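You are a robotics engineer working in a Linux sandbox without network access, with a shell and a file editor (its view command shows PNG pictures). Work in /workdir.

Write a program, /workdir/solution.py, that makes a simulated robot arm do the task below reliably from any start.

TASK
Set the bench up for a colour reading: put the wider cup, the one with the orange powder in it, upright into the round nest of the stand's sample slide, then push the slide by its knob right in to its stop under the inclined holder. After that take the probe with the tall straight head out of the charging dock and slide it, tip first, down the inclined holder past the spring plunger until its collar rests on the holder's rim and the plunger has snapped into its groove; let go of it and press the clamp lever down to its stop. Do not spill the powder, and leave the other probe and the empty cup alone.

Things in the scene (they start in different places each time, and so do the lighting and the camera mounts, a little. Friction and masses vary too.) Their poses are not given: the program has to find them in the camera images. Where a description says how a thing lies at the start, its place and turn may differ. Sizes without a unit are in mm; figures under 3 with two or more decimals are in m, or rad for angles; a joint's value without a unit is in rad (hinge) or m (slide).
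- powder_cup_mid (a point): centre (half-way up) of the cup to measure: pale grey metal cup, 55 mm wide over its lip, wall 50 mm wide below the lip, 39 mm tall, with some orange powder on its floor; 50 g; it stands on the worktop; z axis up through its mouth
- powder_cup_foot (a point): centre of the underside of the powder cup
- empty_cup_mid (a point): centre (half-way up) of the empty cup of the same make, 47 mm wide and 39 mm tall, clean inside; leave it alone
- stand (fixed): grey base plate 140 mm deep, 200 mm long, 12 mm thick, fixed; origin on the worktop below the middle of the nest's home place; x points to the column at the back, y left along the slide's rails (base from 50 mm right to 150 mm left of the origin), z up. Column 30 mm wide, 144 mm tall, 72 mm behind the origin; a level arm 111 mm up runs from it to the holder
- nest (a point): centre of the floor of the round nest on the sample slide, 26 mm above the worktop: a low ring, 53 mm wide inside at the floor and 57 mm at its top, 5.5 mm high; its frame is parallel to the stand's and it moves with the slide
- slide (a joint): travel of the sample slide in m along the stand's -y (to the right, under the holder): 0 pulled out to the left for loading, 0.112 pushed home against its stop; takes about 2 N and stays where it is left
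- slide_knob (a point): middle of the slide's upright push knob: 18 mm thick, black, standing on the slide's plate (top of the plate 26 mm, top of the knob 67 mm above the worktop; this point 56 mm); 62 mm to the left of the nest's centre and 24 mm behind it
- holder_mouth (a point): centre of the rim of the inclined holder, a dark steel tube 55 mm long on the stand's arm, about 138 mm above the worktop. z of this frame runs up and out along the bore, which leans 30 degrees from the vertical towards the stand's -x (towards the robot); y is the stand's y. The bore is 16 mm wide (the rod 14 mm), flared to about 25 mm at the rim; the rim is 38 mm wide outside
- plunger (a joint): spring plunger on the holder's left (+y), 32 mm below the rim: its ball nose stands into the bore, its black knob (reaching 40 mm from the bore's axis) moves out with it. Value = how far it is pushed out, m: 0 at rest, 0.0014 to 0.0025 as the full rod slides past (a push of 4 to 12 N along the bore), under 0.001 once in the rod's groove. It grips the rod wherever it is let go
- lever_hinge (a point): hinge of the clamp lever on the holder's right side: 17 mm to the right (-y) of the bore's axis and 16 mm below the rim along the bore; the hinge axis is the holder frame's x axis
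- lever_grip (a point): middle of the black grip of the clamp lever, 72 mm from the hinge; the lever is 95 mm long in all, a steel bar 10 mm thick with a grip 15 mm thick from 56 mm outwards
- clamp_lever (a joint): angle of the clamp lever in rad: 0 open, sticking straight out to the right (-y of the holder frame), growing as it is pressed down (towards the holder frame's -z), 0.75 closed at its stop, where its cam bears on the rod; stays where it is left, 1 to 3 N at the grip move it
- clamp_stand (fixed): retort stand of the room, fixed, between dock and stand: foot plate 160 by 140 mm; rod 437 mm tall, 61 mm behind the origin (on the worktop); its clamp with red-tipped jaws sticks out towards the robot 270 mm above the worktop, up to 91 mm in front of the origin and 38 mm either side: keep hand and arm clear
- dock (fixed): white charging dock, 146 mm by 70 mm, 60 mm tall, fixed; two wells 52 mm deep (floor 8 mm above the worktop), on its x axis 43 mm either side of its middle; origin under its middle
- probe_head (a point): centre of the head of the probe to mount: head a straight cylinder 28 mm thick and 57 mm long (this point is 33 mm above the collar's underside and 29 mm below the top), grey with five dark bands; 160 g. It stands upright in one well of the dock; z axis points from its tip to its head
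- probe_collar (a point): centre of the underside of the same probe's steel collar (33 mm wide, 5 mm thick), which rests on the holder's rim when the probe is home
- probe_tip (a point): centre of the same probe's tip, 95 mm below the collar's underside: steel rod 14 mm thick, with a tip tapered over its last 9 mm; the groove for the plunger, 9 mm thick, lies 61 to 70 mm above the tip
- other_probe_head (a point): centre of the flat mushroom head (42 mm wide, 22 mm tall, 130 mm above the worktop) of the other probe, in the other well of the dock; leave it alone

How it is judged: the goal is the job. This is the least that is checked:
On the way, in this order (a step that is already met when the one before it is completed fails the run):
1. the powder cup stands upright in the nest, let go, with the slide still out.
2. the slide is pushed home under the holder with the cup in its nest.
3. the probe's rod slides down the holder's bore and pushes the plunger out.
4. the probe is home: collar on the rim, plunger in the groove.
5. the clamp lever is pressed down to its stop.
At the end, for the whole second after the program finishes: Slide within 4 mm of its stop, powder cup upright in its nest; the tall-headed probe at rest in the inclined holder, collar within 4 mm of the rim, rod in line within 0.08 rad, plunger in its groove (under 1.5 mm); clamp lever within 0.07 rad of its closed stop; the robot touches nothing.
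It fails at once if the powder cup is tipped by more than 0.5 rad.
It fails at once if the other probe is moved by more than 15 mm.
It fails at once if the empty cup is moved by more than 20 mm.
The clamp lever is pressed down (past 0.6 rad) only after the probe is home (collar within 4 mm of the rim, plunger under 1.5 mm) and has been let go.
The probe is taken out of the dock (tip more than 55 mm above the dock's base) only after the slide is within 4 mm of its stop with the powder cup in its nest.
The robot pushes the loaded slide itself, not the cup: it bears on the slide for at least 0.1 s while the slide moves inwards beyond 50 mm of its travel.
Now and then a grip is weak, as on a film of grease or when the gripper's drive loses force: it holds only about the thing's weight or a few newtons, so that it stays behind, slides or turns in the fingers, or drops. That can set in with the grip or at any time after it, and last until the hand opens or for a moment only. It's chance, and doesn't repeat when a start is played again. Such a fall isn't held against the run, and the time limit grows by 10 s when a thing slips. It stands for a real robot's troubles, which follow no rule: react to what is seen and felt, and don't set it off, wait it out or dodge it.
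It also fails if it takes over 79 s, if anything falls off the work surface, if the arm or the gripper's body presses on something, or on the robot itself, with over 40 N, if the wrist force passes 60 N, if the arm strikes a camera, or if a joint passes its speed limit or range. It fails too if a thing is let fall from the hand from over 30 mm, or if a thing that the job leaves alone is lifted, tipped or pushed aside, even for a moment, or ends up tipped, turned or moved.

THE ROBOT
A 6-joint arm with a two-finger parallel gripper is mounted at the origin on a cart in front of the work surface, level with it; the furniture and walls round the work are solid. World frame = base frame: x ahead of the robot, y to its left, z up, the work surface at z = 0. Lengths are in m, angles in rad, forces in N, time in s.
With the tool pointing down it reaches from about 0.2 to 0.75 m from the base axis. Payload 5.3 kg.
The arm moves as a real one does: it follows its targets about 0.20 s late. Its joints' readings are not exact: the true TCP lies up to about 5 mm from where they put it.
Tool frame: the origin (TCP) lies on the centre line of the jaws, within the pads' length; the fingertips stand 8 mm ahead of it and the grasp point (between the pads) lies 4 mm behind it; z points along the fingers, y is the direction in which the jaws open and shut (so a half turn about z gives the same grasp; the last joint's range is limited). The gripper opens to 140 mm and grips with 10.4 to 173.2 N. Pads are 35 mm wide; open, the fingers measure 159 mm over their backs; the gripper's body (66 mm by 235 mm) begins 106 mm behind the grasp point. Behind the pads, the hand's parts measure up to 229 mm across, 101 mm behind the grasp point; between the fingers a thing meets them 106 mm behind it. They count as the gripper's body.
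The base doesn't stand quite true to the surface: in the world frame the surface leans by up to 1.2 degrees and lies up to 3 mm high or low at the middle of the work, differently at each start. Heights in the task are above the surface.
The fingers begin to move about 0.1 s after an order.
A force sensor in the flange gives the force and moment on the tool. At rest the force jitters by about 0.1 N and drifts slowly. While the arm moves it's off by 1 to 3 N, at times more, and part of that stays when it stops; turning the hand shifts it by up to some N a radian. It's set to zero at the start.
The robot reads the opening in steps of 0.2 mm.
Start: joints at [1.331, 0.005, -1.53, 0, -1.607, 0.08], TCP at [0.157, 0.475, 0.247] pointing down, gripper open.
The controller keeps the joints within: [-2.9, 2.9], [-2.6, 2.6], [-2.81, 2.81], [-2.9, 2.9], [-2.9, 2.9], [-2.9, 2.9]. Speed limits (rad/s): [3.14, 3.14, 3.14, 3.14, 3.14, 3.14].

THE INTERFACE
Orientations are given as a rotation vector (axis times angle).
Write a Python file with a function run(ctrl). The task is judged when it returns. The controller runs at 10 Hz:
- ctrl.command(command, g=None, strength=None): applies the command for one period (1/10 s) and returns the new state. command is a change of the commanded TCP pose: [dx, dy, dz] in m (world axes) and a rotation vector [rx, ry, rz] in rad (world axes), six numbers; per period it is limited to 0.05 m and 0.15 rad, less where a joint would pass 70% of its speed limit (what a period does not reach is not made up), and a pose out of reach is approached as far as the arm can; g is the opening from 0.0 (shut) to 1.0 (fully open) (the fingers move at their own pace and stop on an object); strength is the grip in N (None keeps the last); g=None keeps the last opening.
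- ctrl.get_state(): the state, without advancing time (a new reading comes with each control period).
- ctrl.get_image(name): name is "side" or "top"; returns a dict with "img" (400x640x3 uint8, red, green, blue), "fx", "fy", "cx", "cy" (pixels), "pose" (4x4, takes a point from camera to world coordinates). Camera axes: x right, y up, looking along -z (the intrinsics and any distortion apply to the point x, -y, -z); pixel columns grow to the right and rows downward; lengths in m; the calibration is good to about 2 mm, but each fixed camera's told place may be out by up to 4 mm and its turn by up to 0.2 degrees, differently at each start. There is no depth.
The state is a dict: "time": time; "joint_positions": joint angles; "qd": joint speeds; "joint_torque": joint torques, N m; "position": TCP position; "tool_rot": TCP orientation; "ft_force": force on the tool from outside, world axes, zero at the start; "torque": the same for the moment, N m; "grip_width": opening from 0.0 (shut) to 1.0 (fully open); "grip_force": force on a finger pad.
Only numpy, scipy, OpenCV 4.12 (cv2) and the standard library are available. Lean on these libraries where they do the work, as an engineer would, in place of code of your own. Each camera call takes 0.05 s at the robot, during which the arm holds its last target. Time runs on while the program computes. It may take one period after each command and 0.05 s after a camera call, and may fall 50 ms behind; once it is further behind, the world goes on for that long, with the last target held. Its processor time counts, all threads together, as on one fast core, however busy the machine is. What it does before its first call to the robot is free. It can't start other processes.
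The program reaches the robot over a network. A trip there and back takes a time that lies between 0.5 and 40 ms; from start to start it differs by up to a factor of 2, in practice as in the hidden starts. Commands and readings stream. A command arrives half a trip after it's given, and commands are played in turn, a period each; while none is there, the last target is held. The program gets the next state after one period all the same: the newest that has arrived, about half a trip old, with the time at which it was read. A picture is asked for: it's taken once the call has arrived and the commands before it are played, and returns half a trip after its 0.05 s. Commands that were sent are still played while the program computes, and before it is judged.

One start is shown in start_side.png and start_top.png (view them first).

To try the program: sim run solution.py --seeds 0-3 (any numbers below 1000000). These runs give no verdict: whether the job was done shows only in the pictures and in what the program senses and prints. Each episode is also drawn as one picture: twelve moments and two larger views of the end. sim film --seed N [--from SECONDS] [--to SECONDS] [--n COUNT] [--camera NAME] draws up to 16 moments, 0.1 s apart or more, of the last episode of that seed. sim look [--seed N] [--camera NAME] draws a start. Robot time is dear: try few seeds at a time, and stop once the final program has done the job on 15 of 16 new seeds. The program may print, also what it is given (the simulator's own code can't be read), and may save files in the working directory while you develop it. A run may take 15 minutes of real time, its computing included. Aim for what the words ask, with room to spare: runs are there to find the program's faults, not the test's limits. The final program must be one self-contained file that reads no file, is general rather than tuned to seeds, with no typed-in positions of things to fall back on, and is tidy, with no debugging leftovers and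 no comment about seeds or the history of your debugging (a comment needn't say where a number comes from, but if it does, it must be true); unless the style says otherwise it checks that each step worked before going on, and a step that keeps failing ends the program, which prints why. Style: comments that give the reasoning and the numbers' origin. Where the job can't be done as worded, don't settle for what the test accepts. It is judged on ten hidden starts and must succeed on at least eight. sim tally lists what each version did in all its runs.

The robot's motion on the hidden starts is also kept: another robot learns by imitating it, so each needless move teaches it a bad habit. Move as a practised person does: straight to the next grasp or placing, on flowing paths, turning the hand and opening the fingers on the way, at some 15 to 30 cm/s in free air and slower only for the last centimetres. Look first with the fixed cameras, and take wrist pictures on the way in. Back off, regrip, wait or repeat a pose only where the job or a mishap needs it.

View /workdir/start_side.png

View /workdir/start_top.png

```bash
cd /workdir; ls -la; sim --help; sim run --help; sim film --help; sim look --help; nproc; python3 -c "import cv2,scipy,numpy;print(cv2.__version__,scipy.__version__,numpy.__version__)"; python3 -c "import matplotlib"
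```

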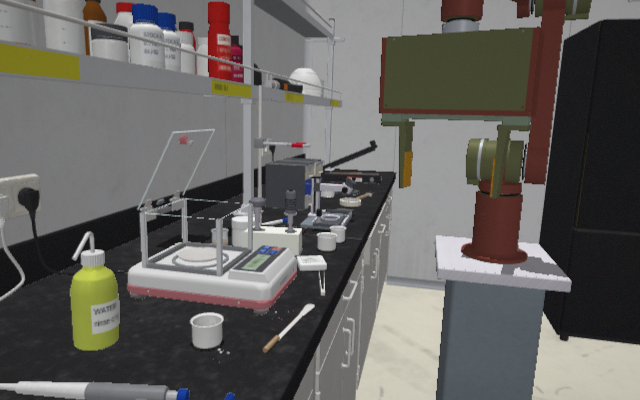

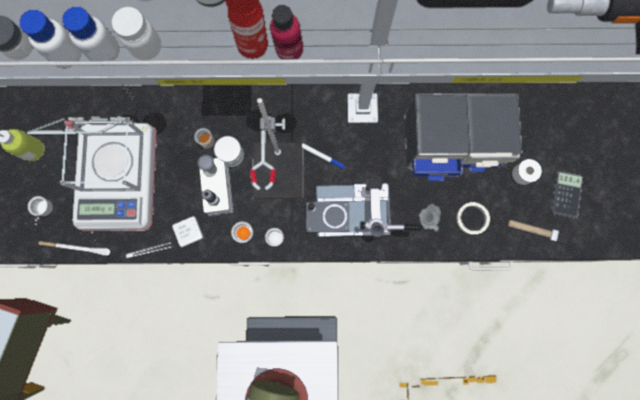

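```text
total 740
drwxr-xr-x  3 agent agent   4096 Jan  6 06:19 .
drwxr-xr-x 23 root  root    4096 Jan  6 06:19 ..
drwxr-xr-x  2 agent agent   4096 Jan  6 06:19 pics
-rw-r--r--  1 agent agent 354150 Jan  1  1970 start_side.png
-rw-r--r--  1 agent agent 387881 Jan  1  1970 start_top.png
usage: sim [-h] {run,look,film,tally} ...

positional arguments:
  {run,look,film,tally}

options:
  -h, --help            show this help message and exit
usage: sim run [-h] [--seeds SEEDS] [--film] program

positional arguments:
  program

options:
  -h, --help     show this help message and exit
  --seeds SEEDS
  --film
usage: sim film [-h] [--seed SEED] [--from START] [--to STOP] [--n N]
                [--camera CAMERA]

options:
  -h, --help       show this help message and exit
  --seed SEED
  --from START
  --to STOP
  --n N
  --camera CAMERA
usage: sim look [-h] [--seed SEED] [--camera CAMERA]

options:
  -h, --help       show this help message and exit
  --seed SEED
  --camera CAMERA
4
4.12.0 1.16.1 2.3.5
Traceback (most recent call last):
  File "<string>", line 1, in <module>
    import matplotlib
ModuleNotFoundError: No module named 'matplotlib'
```

```bash
cd /workdir; ls pics; sim look --seed 1; sim look --seed 2 --camera top; sim tally; ls pics
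mkdir -p data
cat > grab.py <<'E'
import numpy as np, pickle, time, os
def run(ctrl):
    s=ctrl.get_state()
    d={'s':s}
    for n in ('top','side'):
        d[n]=[ctrl.get_image(n) for _ in range(4)]
    print(s)
    for n in ('top','side'):
        print({k:v for k,v in d[n][0].items() if k!='img'})
    k=len(os.listdir('/workdir/data'))
    pickle.dump(d,open('/workdir/data/g%02d_%d.pkl'%(k,os.getpid()),'wb'))
E
sim run grab.py --seeds 0-1; ls data pics
```

```text
picture: /workdir/pics/look_1.png
picture: /workdir/pics/look_2.png
no runs yet
look_1.png
look_2.png
seed 0: ran (2.02 s)
  peaks (forces smoothed over 0.04 s; joint_speed as a share of its limit): {'wrist_N': 0.07, 'joint_speed': 0.0}
  printed:
    {'time': 0.0, 'joint_positions': array([ 1.33119843e+00,  5.60219283e-03, -1.53023789e+00,  1.67497197e-04,
           -1.60669672e+00,  8.01937334e-02]), 'qd': array([ 0.00105109, -0.0006796 , -0.00192496, -0.00092587, -0.00214376,
           -0.00012079]), 'joint_torque': array([-2.09532166e-02, -2.88284567e+01,  3.43287077e+01, -1.69502371e+00,
           -4.51371968e-02,  1.68367223e-02]), 'position': array([0.1570439 , 0.47443088, 0.24603121]), 'tool_rot': array([ 2.54639328e+00,  1.83914037e+00, -1.29918663e-03]), 'ft_force': array([0., 0., 0.]), 'torque': array([-6.54617779e-05, -9.21068128e-04,  5.57163690e-04]), 'grip_force': 0.0, 'grip_width': 1.0000285103349964}
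    {'fx': 513.1822071637959, 'fy': 513.1822071637959, 'cx': 321.99978164359425, 'cy': 198.2083828749222, 'pose': array([[ 0.00406071,  0.99127533, -0.13174494,  0.33736016],
           [-0.99995196,  0.00284979, -0.00937859, -0.11017697],
           [-0.00892132,  0.13177669,  0.99123928,  1.4110683 ],
           [ 0.        ,  0.        ,  0.        ,  1.        ]])}
    {'fx': 456.95794610182526, 'fy': 456.95794610182526, 'cx': 319.3436076401339, 'cy': 198.94834233062528, 'pose': array([[-0.97636683,  0.01903763, -0.21527975,  0.1810367 ],
           [-0.21543362, -0.16505247,  0.96246872,  1.26884574],
           [-0.01720933,  0.98610103,  0.1652531 ,  0.34794312],
           [ 0.        ,  0.        ,  0.        ,  1.        ]])}
seed 1: ran (1.99 s)
  peaks (forces smoothed over 0.04 s; joint_speed as a share of its limit): {'wrist_N': 0.08, 'joint_speed': 0.0}
  printed:
    {'time': 0.0, 'joint_positions': array([ 1.33120959e+00,  5.60014037e-03, -1.53024110e+00,  1.73086661e-04,
           -1.60670462e+00,  8.02017280e-02]), 'qd': array([-0.00058025,  0.00032454, -0.00192109, -0.00041966,  0.00173062,
            0.00145973]), 'joint_torque': array([ -0.44735536, -28.26070781,  34.41784101,  -2.34747485,
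             0.1061703 ,   0.03927591]), 'position': array([0.15703523, 0.47442873, 0.24603034]), 'tool_rot': array([ 2.54638886e+00,  1.83914370e+00, -1.31568768e-03]), 'ft_force': array([0., 0., 0.]), 'torque': array([0.0106757 , 0.00711673, 0.00402272]), 'grip_force': 0.0, 'grip_width': 1.0000285103349964}
    {'fx': 513.1822071637959, 'fy': 513.1822071637959, 'cx': 321.99978164359425, 'cy': 198.2083828749222, 'pose': array([[-0.01917265,  0.99566693, -0.09099328,  0.36241425],
           [-0.99978925, -0.01842452,  0.00905479, -0.10437494],
           [ 0.00733905,  0.09114771,  0.99581034,  1.40767253],
           [ 0.        ,  0.        ,  0.        ,  1.        ]])}
    {'fx': 456.95794610182526, 'fy': 456.95794610182526, 'cx': 319.3436076401339, 'cy': 198.94834233062528, 'pose': array([[-0.97967497,  0.04344172, -0.19583099,  0.20431929],
           [-0.20043102, -0.17294968,  0.96432143,  1.27822101],
           [ 0.00802287,  0.98397217,  0.17814154,  0.35601747],
           [ 0.        ,  0.        ,  0.        ,  1.        ]])}
2 run
data:
g00_902.pkl
g01_901.pkl

pics:
look_1.png
look_2.png
```

```bash
cd /workdir; cat > view.py <<'E'
import pickle,cv2,sys,numpy as np,glob
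for i,f in enumerate(sorted(glob.glob('data/g*'))):
    d=pickle.load(open(f,'rb'))
    t=np.mean([x['img'] for x in d['top']],0); s=np.mean([x['img'] for x in d['side']],0)
    print(np.std([x['img'] for x in d['top']],0).mean())
    a=cv2.resize(t[100:290,170:450].astype(np.uint8),None,fx=5,fy=5,interpolation=cv2.INTER_CUBIC)
    b=cv2.resize(s[130:290,210:400].astype(np.uint8),None,fx=7,fy=7,interpolation=cv2.INTER_CUBIC)
    cv2.imwrite(f'pics/t{i}.png',a[...,::-1]);cv2.imwrite(f'pics/s{i}.png',b[...,::-1])
E
python3 view.py
```

View /workdir/pics/t0.png

View /workdir/pics/s0.png

View /workdir/pics/t1.png

View /workdir/pics/s1.png

View /workdir/pics/look_1.png

```text
1.4689911506567028
1.4298797209285496
```

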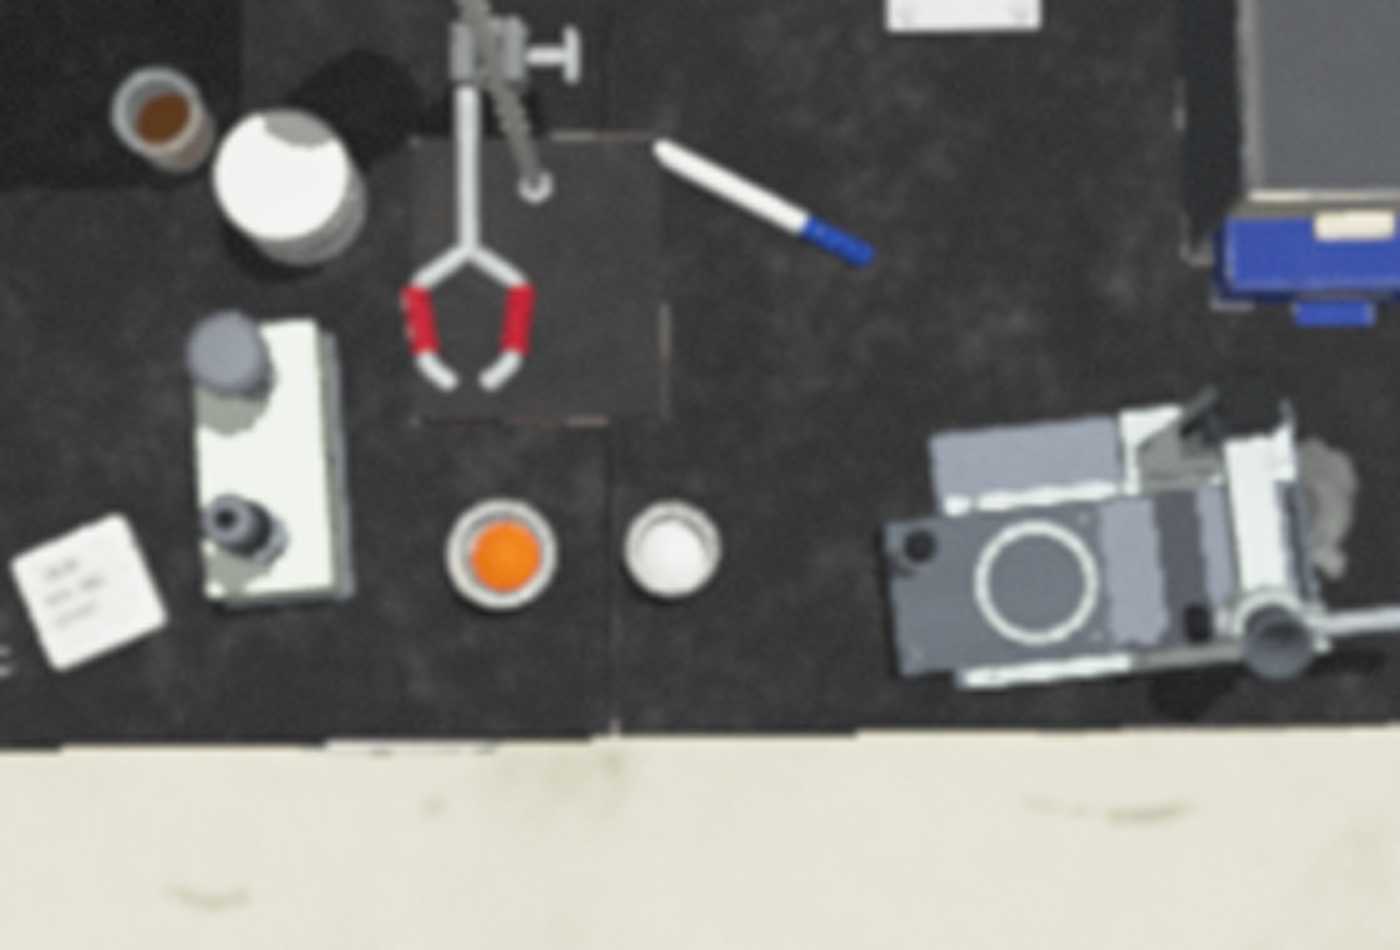

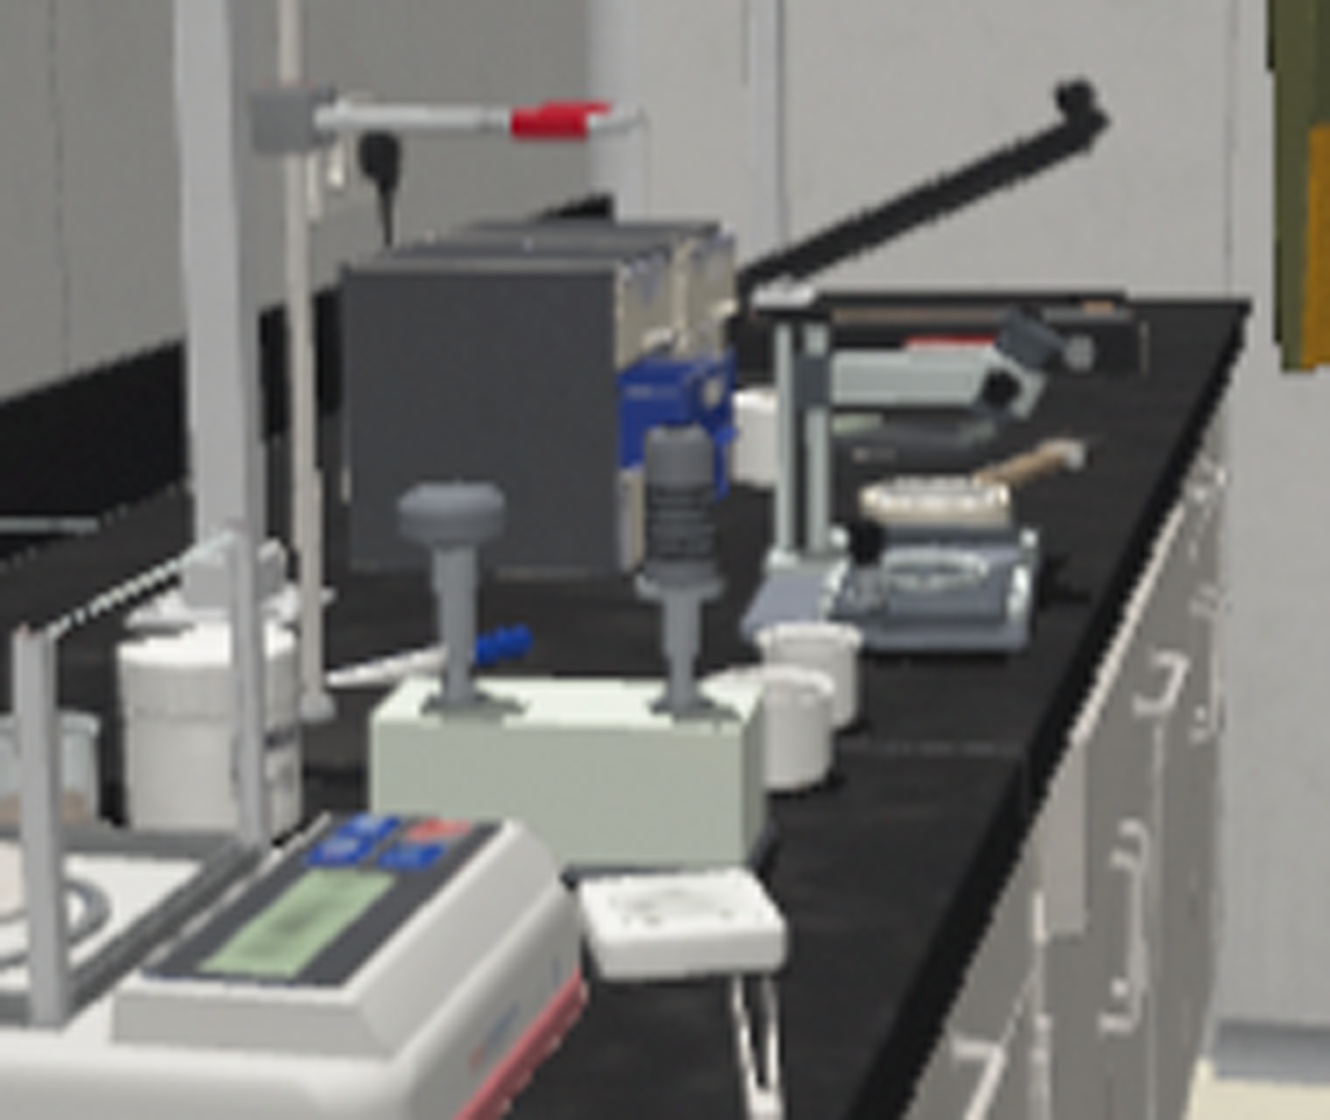

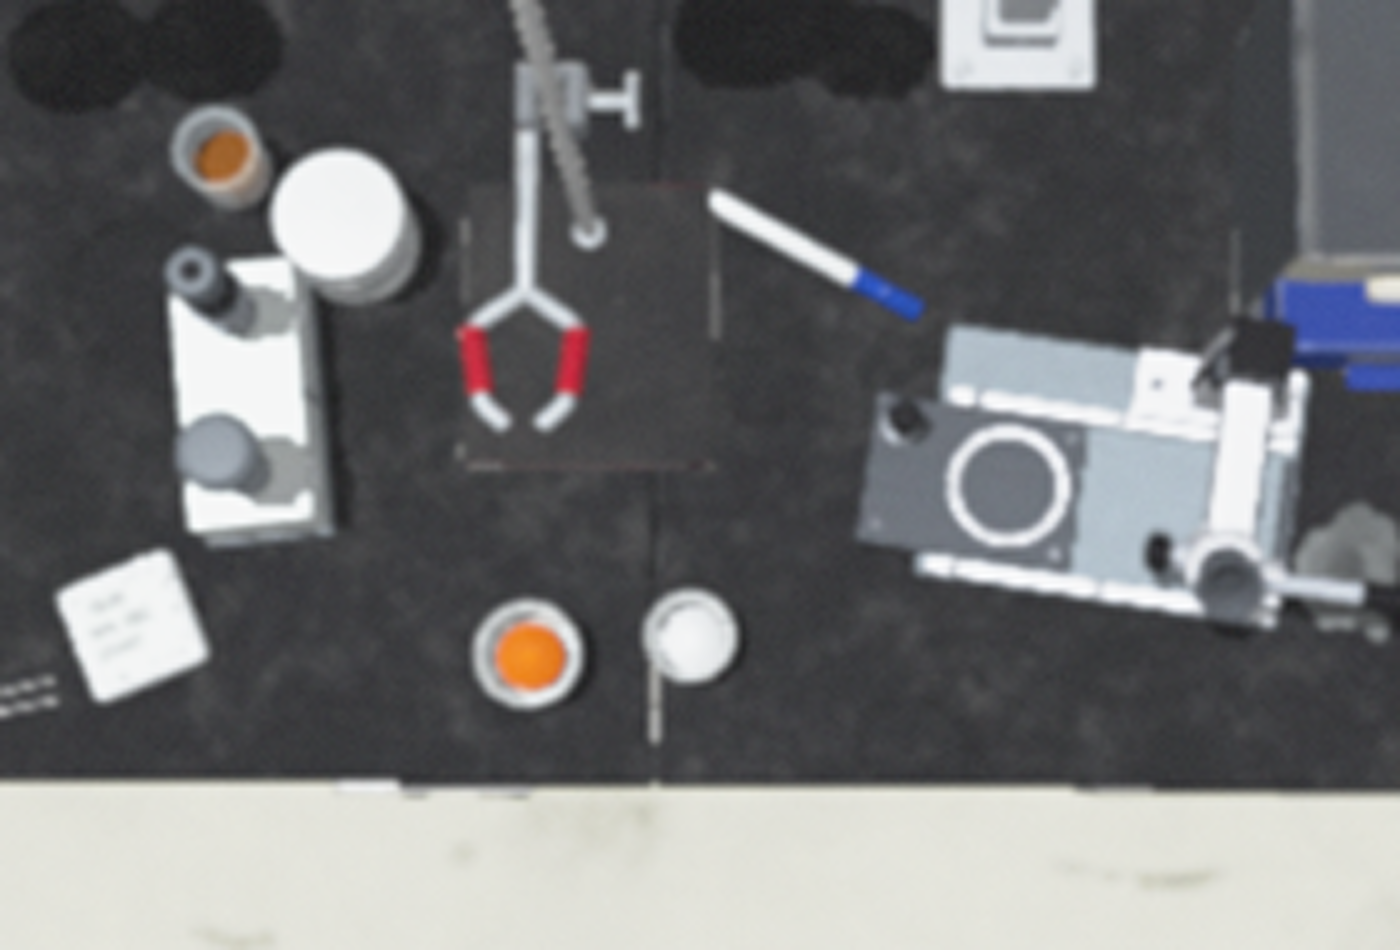

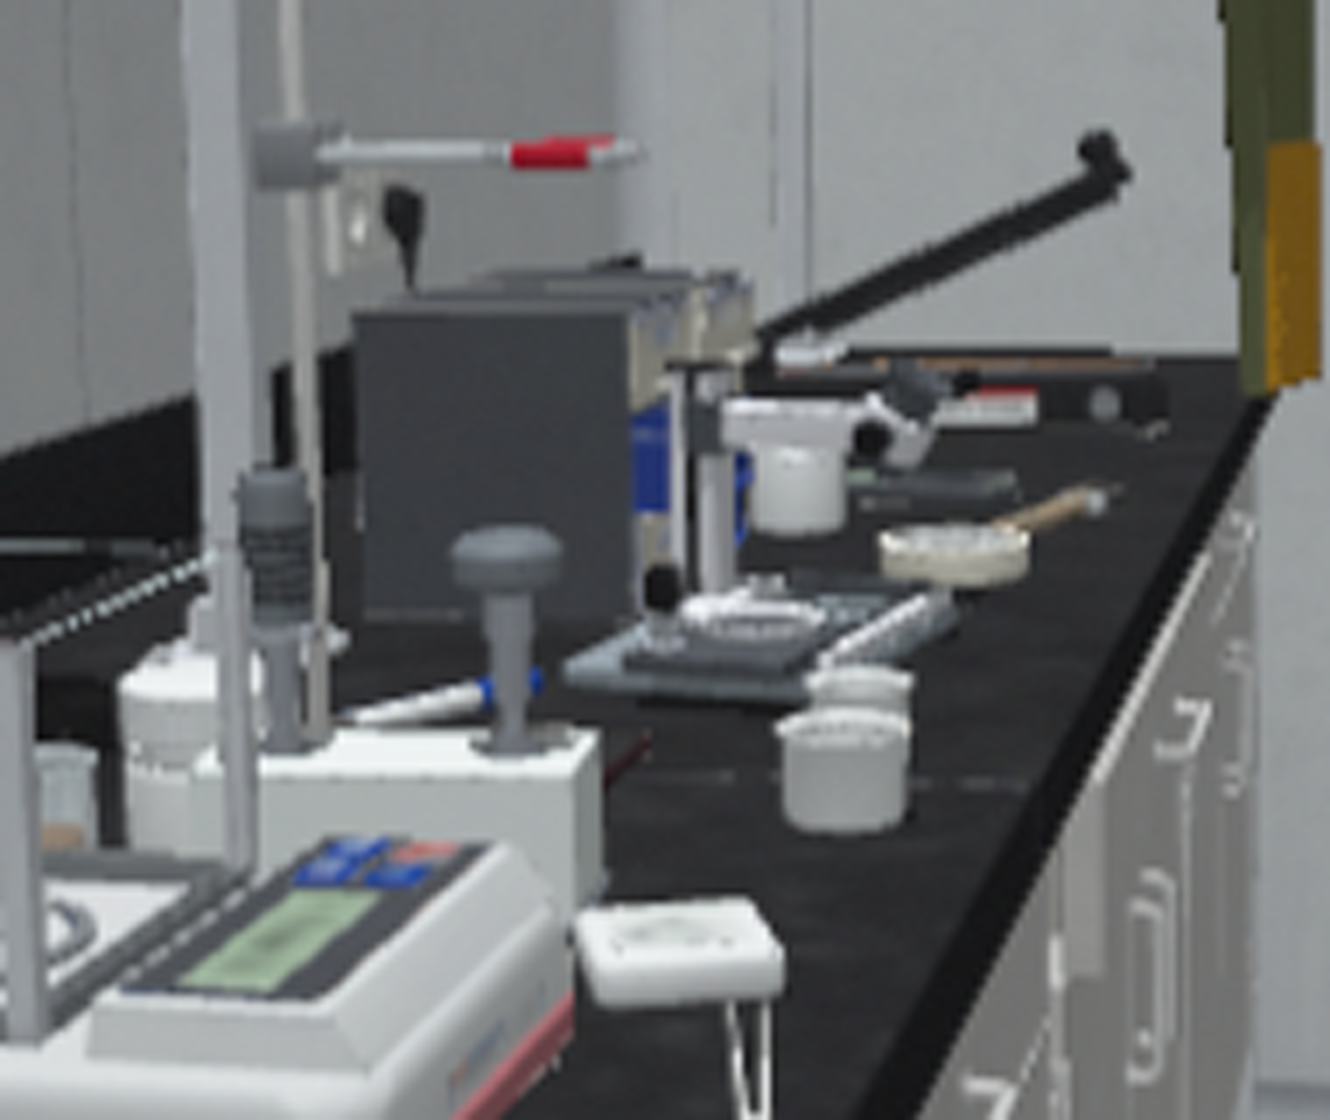

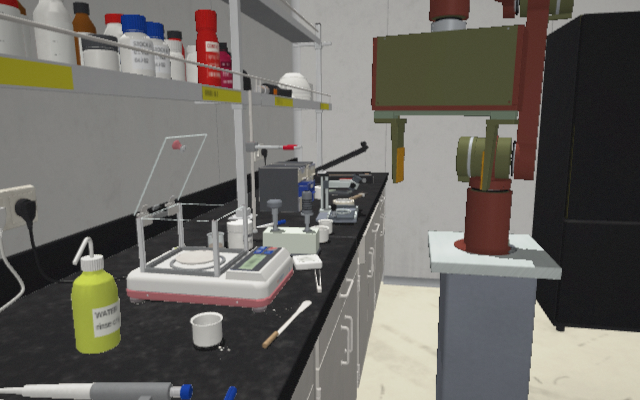

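```bash
cd /workdir; rm data/*; cat > grab.py <<'E'
import numpy as np, pickle, time, os
def run(ctrl):
    s=ctrl.get_state()
    d={'s':s}
    for n in ('top','side'):
        d[n]=[ctrl.get_image(n) for _ in range(2)]
    key='%.5f'%d['top'][0]['pose'][0,3]
    print(key)
    pickle.dump(d,open('/workdir/data/k%s.pkl'%key,'wb'))
E
sim run grab.py --seeds 0-19 > log.txt; python3 - <<'E'
import re,os
t=open('log.txt').read()
for s,k in re.findall(r'seed (\d+):.*?printed:\s+([\d.]+)',t,re.S):
    os.rename(f'data/k{k}.pkl',f'data/g{int(s):03d}.pkl')
E
ls data
cat > util.py <<'E'
import pickle,cv2,numpy as np,glob
def load(s): return pickle.load(open(f'/workdir/data/g{s:03d}.pkl','rb'))
def proj(c,P):
    P=np.asarray(P,float);T=c['pose'];q=(P-T[:3,3])@T[:3,:3]
    return np.stack([c['cx']+c['fx']*q[...,0]/-q[...,2],c['cy']+c['fy']*q[...,1]/q[...,2]],-1)
def back(c,uv,z):
    T=c['pose'];d=T[:3,:3]@np.array([(uv[0]-c['cx'])/c['fx'],-(uv[1]-c['cy'])/c['fy'],-1]);return T[:3,3]+d*(z-T[2,3])/d[2]
def rect(c,img,z,x0,x1,y0,y1,res):
    X,Y=np.meshgrid(np.arange(x1,x0,-res),np.arange(y1,y0,-res),indexing='ij')
    uv=proj(c,np.stack([X,Y,0*X+z],-1)).astype(np.float32)
    return cv2.remap(img,uv[...,0],uv[...,1],cv2.INTER_CUBIC)
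E
python3 - <<'E'
from util import *
ims=[]
for s in range(20):
    d=load(s);c=d['top'][0]
    r=rect(c,c['img'],0.03,0.35,0.72,-0.4,0.35,0.0016)
    cv2.putText(r,str(s),(5,20),0,.7,(255,255,0),2);ims.append(r)
cv2.imwrite('pics/all.png',np.vstack([np.hstack(ims[i:i+4]) for i in range(0,20,4)])[...,::-1])
E
```

View /workdir/pics/all.png

```text
g000.pkl
g001.pkl
g002.pkl
g003.pkl
g004.pkl
g005.pkl
g006.pkl
g007.pkl
g008.pkl
g009.pkl
g010.pkl
g011.pkl
g012.pkl
g013.pkl
g014.pkl
g015.pkl
g016.pkl
g017.pkl
g018.pkl
g019.pkl
```

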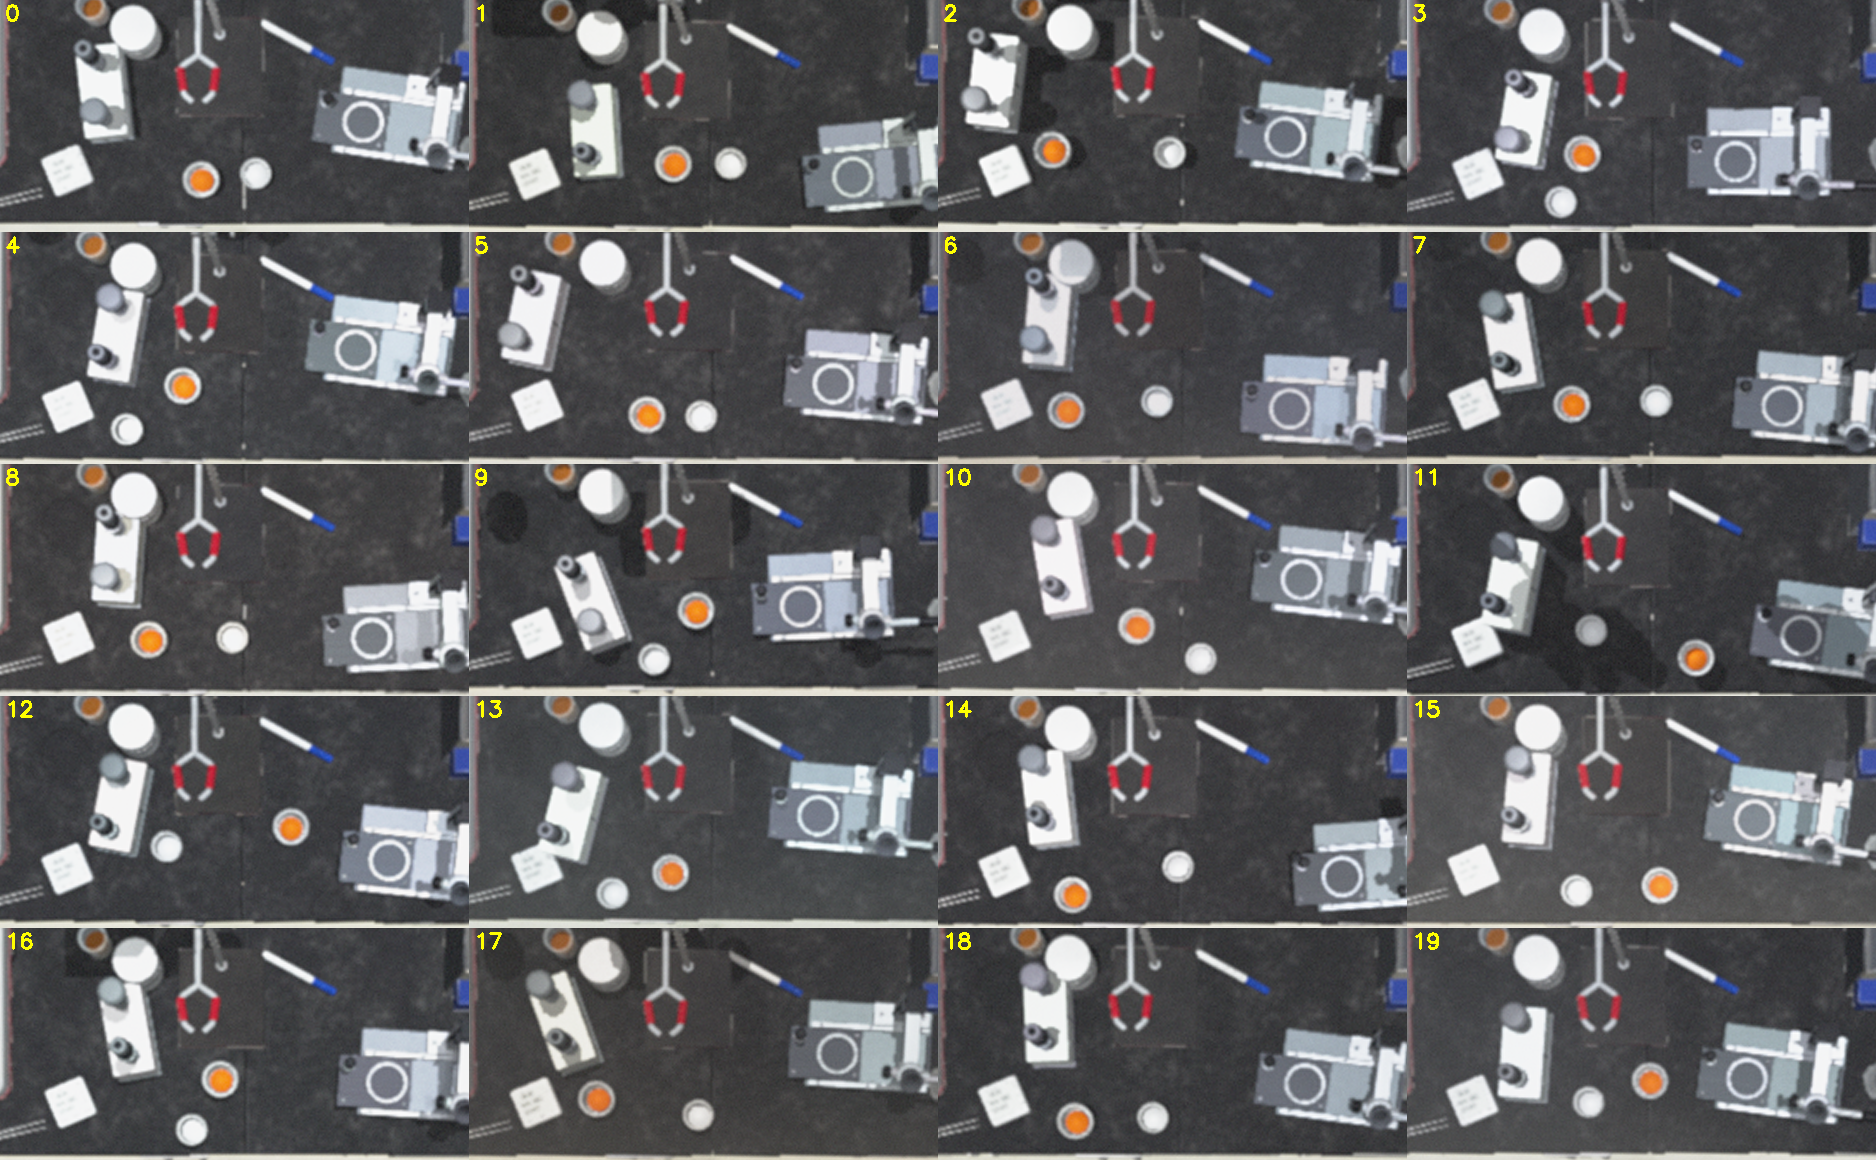

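```bash
cd /workdir; cat > mean.py <<'E'
from util import *
from scipy.optimize import minimize
def local(c,img,o,yaw,z,x0,x1,y0,y1,res):
    X,Y=np.meshgrid(np.arange(x1,x0,-res),np.arange(y1,y0,-res),indexing='ij')
    cs,sn=np.cos(yaw),np.sin(yaw)
    uv=proj(c,np.stack([o[0]+cs*X-sn*Y,o[1]+sn*X+cs*Y,0*X+z],-1)).astype(np.float32)
    return cv2.remap(img,uv[...,0],uv[...,1],cv2.INTER_CUBIC)
if __name__=='__main__':
  out={}
  for s in range(20):
    d=load(s);c=d['top'][0];img=np.mean([x['img'] for x in d['top']],0).astype(np.float32);g=img.mean(2)
    r=rect(c,g,0.031,0.35,0.65,-0.4,-0.1,0.001)
    R=np.hypot(*np.mgrid[-40:41,-40:41]);T=np.exp(-((R-30)/3)**2).astype(np.float32)
    m=cv2.matchTemplate(r,T,cv2.TM_CCOEFF_NORMED);_,v,_,l=cv2.minMaxLoc(m)
    o=np.array([0.65-(l[1]+40)*.001,-0.1-(l[0]+40)*.001])
    a=np.linspace(0,6.283,60,endpoint=False)
    def f(p):
        uv=proj(c,np.stack([p[0]+p[2]*np.cos(a),p[1]+p[2]*np.sin(a),0*a+.031],-1))
        from scipy.ndimage import map_coordinates
        return -map_coordinates(g,uv.T[::-1],order=3).mean()
    p=minimize(f,[*o,0.03],method='Nelder-Mead',options=dict(xatol=1e-5,initial_simplex=np.array([*o,.03])+np.vstack([np.zeros(3),np.eye(3)*.001]))).x
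    ys=np.arange(-.3,.3,.003);sc=[np.sum(np.diff(local(c,g,p,y,.025,-.07,.08,-.08,.04,.001).mean(1))**2) for y in ys]
    yaw=ys[np.argmax(sc)];print(s,round(v,2),p.round(4),round(yaw,3),c['pose'][:3,3].round(3),d['side'][0]['pose'][:3,3].round(3));out[s]=(p[:2],yaw,c,img)
  pickle.dump(out,open('st.pkl','wb'))
  ims=[]
  for z in (.026,.13):
    M=np.mean([local(c,img,o,yaw,z,-.1,.12,-.25,.1,.00025) for o,yaw,c,img in out.values()],0).clip(0,255).astype(np.uint8)
    for k in range(-10,13,2):
        cv2.line(M,(0,int((.12-k/100)/.00025)),(15,int((.12-k/100)/.00025)),(255,255,0));cv2.putText(M,str(k*10),(15,int((.12-k/100)/.00025)+4),0,.4,(255,255,0))
    for k in range(-24,11,2):
        u=int((.1-k/100)/.00025);cv2.line(M,(u,0),(u,15),(255,255,0));cv2.putText(M,str(k*10),(u-10,28),0,.4,(255,255,0))
    ims.append(M)
  cv2.imwrite('pics/m.png',np.vstack(ims)[...,::-1])
E
python3 mean.py
python3 - <<'E'
from util import *
d=load(0)
cv2.imwrite('pics/a.png',np.vstack([cv2.resize(d[n][0]['img'],None,fx=2.5,fy=2.5,interpolation=cv2.INTER_CUBIC) for n in('top','side')])[...,::-1])
E
```

View /workdir/pics/m.png

View /workdir/pics/a.png

```text
0 0.86 [ 0.5251 -0.2304  0.0298] -0.15 [ 0.337 -0.11   1.411] [0.181 1.269 0.348]
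1 0.92 [ 0.4373 -0.2632  0.0297] 0.084 [ 0.362 -0.104  1.408] [0.204 1.278 0.356]
2 0.89 [ 0.5011 -0.2049  0.0298] -0.129 [ 0.319 -0.132  1.431] [0.202 1.267 0.365]
3 0.92 [ 0.4617 -0.1746  0.0299] -0.009 [ 0.311 -0.121  1.421] [0.174 1.266 0.343]
4 0.84 [ 0.5314 -0.2183  0.0296] -0.129 [ 0.357 -0.102  1.408] [0.192 1.281 0.355]
5 0.89 [ 0.4775 -0.2318  0.0296] -0.081 [ 0.315 -0.131  1.431] [0.211 1.262 0.36 ]
6 0.91 [ 0.4375 -0.212   0.0298] -0.054 [ 0.344 -0.131  1.436] [0.19  1.264 0.364]
7 0.89 [ 0.4417 -0.2495  0.0297] -0.09 [ 0.328 -0.119  1.401] [0.18  1.247 0.343]
8 0.9 [ 0.4416 -0.2441  0.0296] 0.048 [ 0.324 -0.097  1.423] [0.212 1.282 0.345]
9 0.91 [ 0.4925 -0.1799  0.0299] 0.048 [ 0.33  -0.103  1.43 ] [0.205 1.255 0.331]
10 0.87 [ 0.5353 -0.2306  0.0298] -0.114 [ 0.347 -0.12   1.439] [0.2   1.289 0.345]
11 0.78 [ 0.4456 -0.2795  0.0296] -0.144 [ 0.306 -0.099  1.398] [0.183 1.272 0.318]
12 0.87 [ 0.4571 -0.272   0.0297] -0.105 [ 0.301 -0.101  1.433] [0.2   1.263 0.332]
13 0.9 [ 0.5288 -0.2076  0.0298] -0.084 [ 0.355 -0.129  1.412] [0.212 1.253 0.343]
14 0.9 [ 0.4314 -0.2958  0.0299] 0.066 [ 0.302 -0.102  1.4  ] [0.211 1.289 0.321]
15 0.87 [ 0.522  -0.2054  0.0297] -0.138 [ 0.312 -0.144  1.398] [0.212 1.249 0.364]
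16 0.9 [ 0.4732 -0.2684  0.0299] -0.06 [ 0.318 -0.1    1.436] [0.216 1.267 0.339]
17 0.89 [ 0.5194 -0.2386  0.0298] -0.057 [ 0.33  -0.122  1.401] [0.191 1.247 0.368]
18 0.87 [ 0.471  -0.2363  0.0298] -0.129 [ 0.285 -0.123  1.428] [0.181 1.268 0.364]
19 0.87 [ 0.4795 -0.1932  0.0298] -0.135 [ 0.302 -0.132  1.429] [0.184 1.283 0.343]
```

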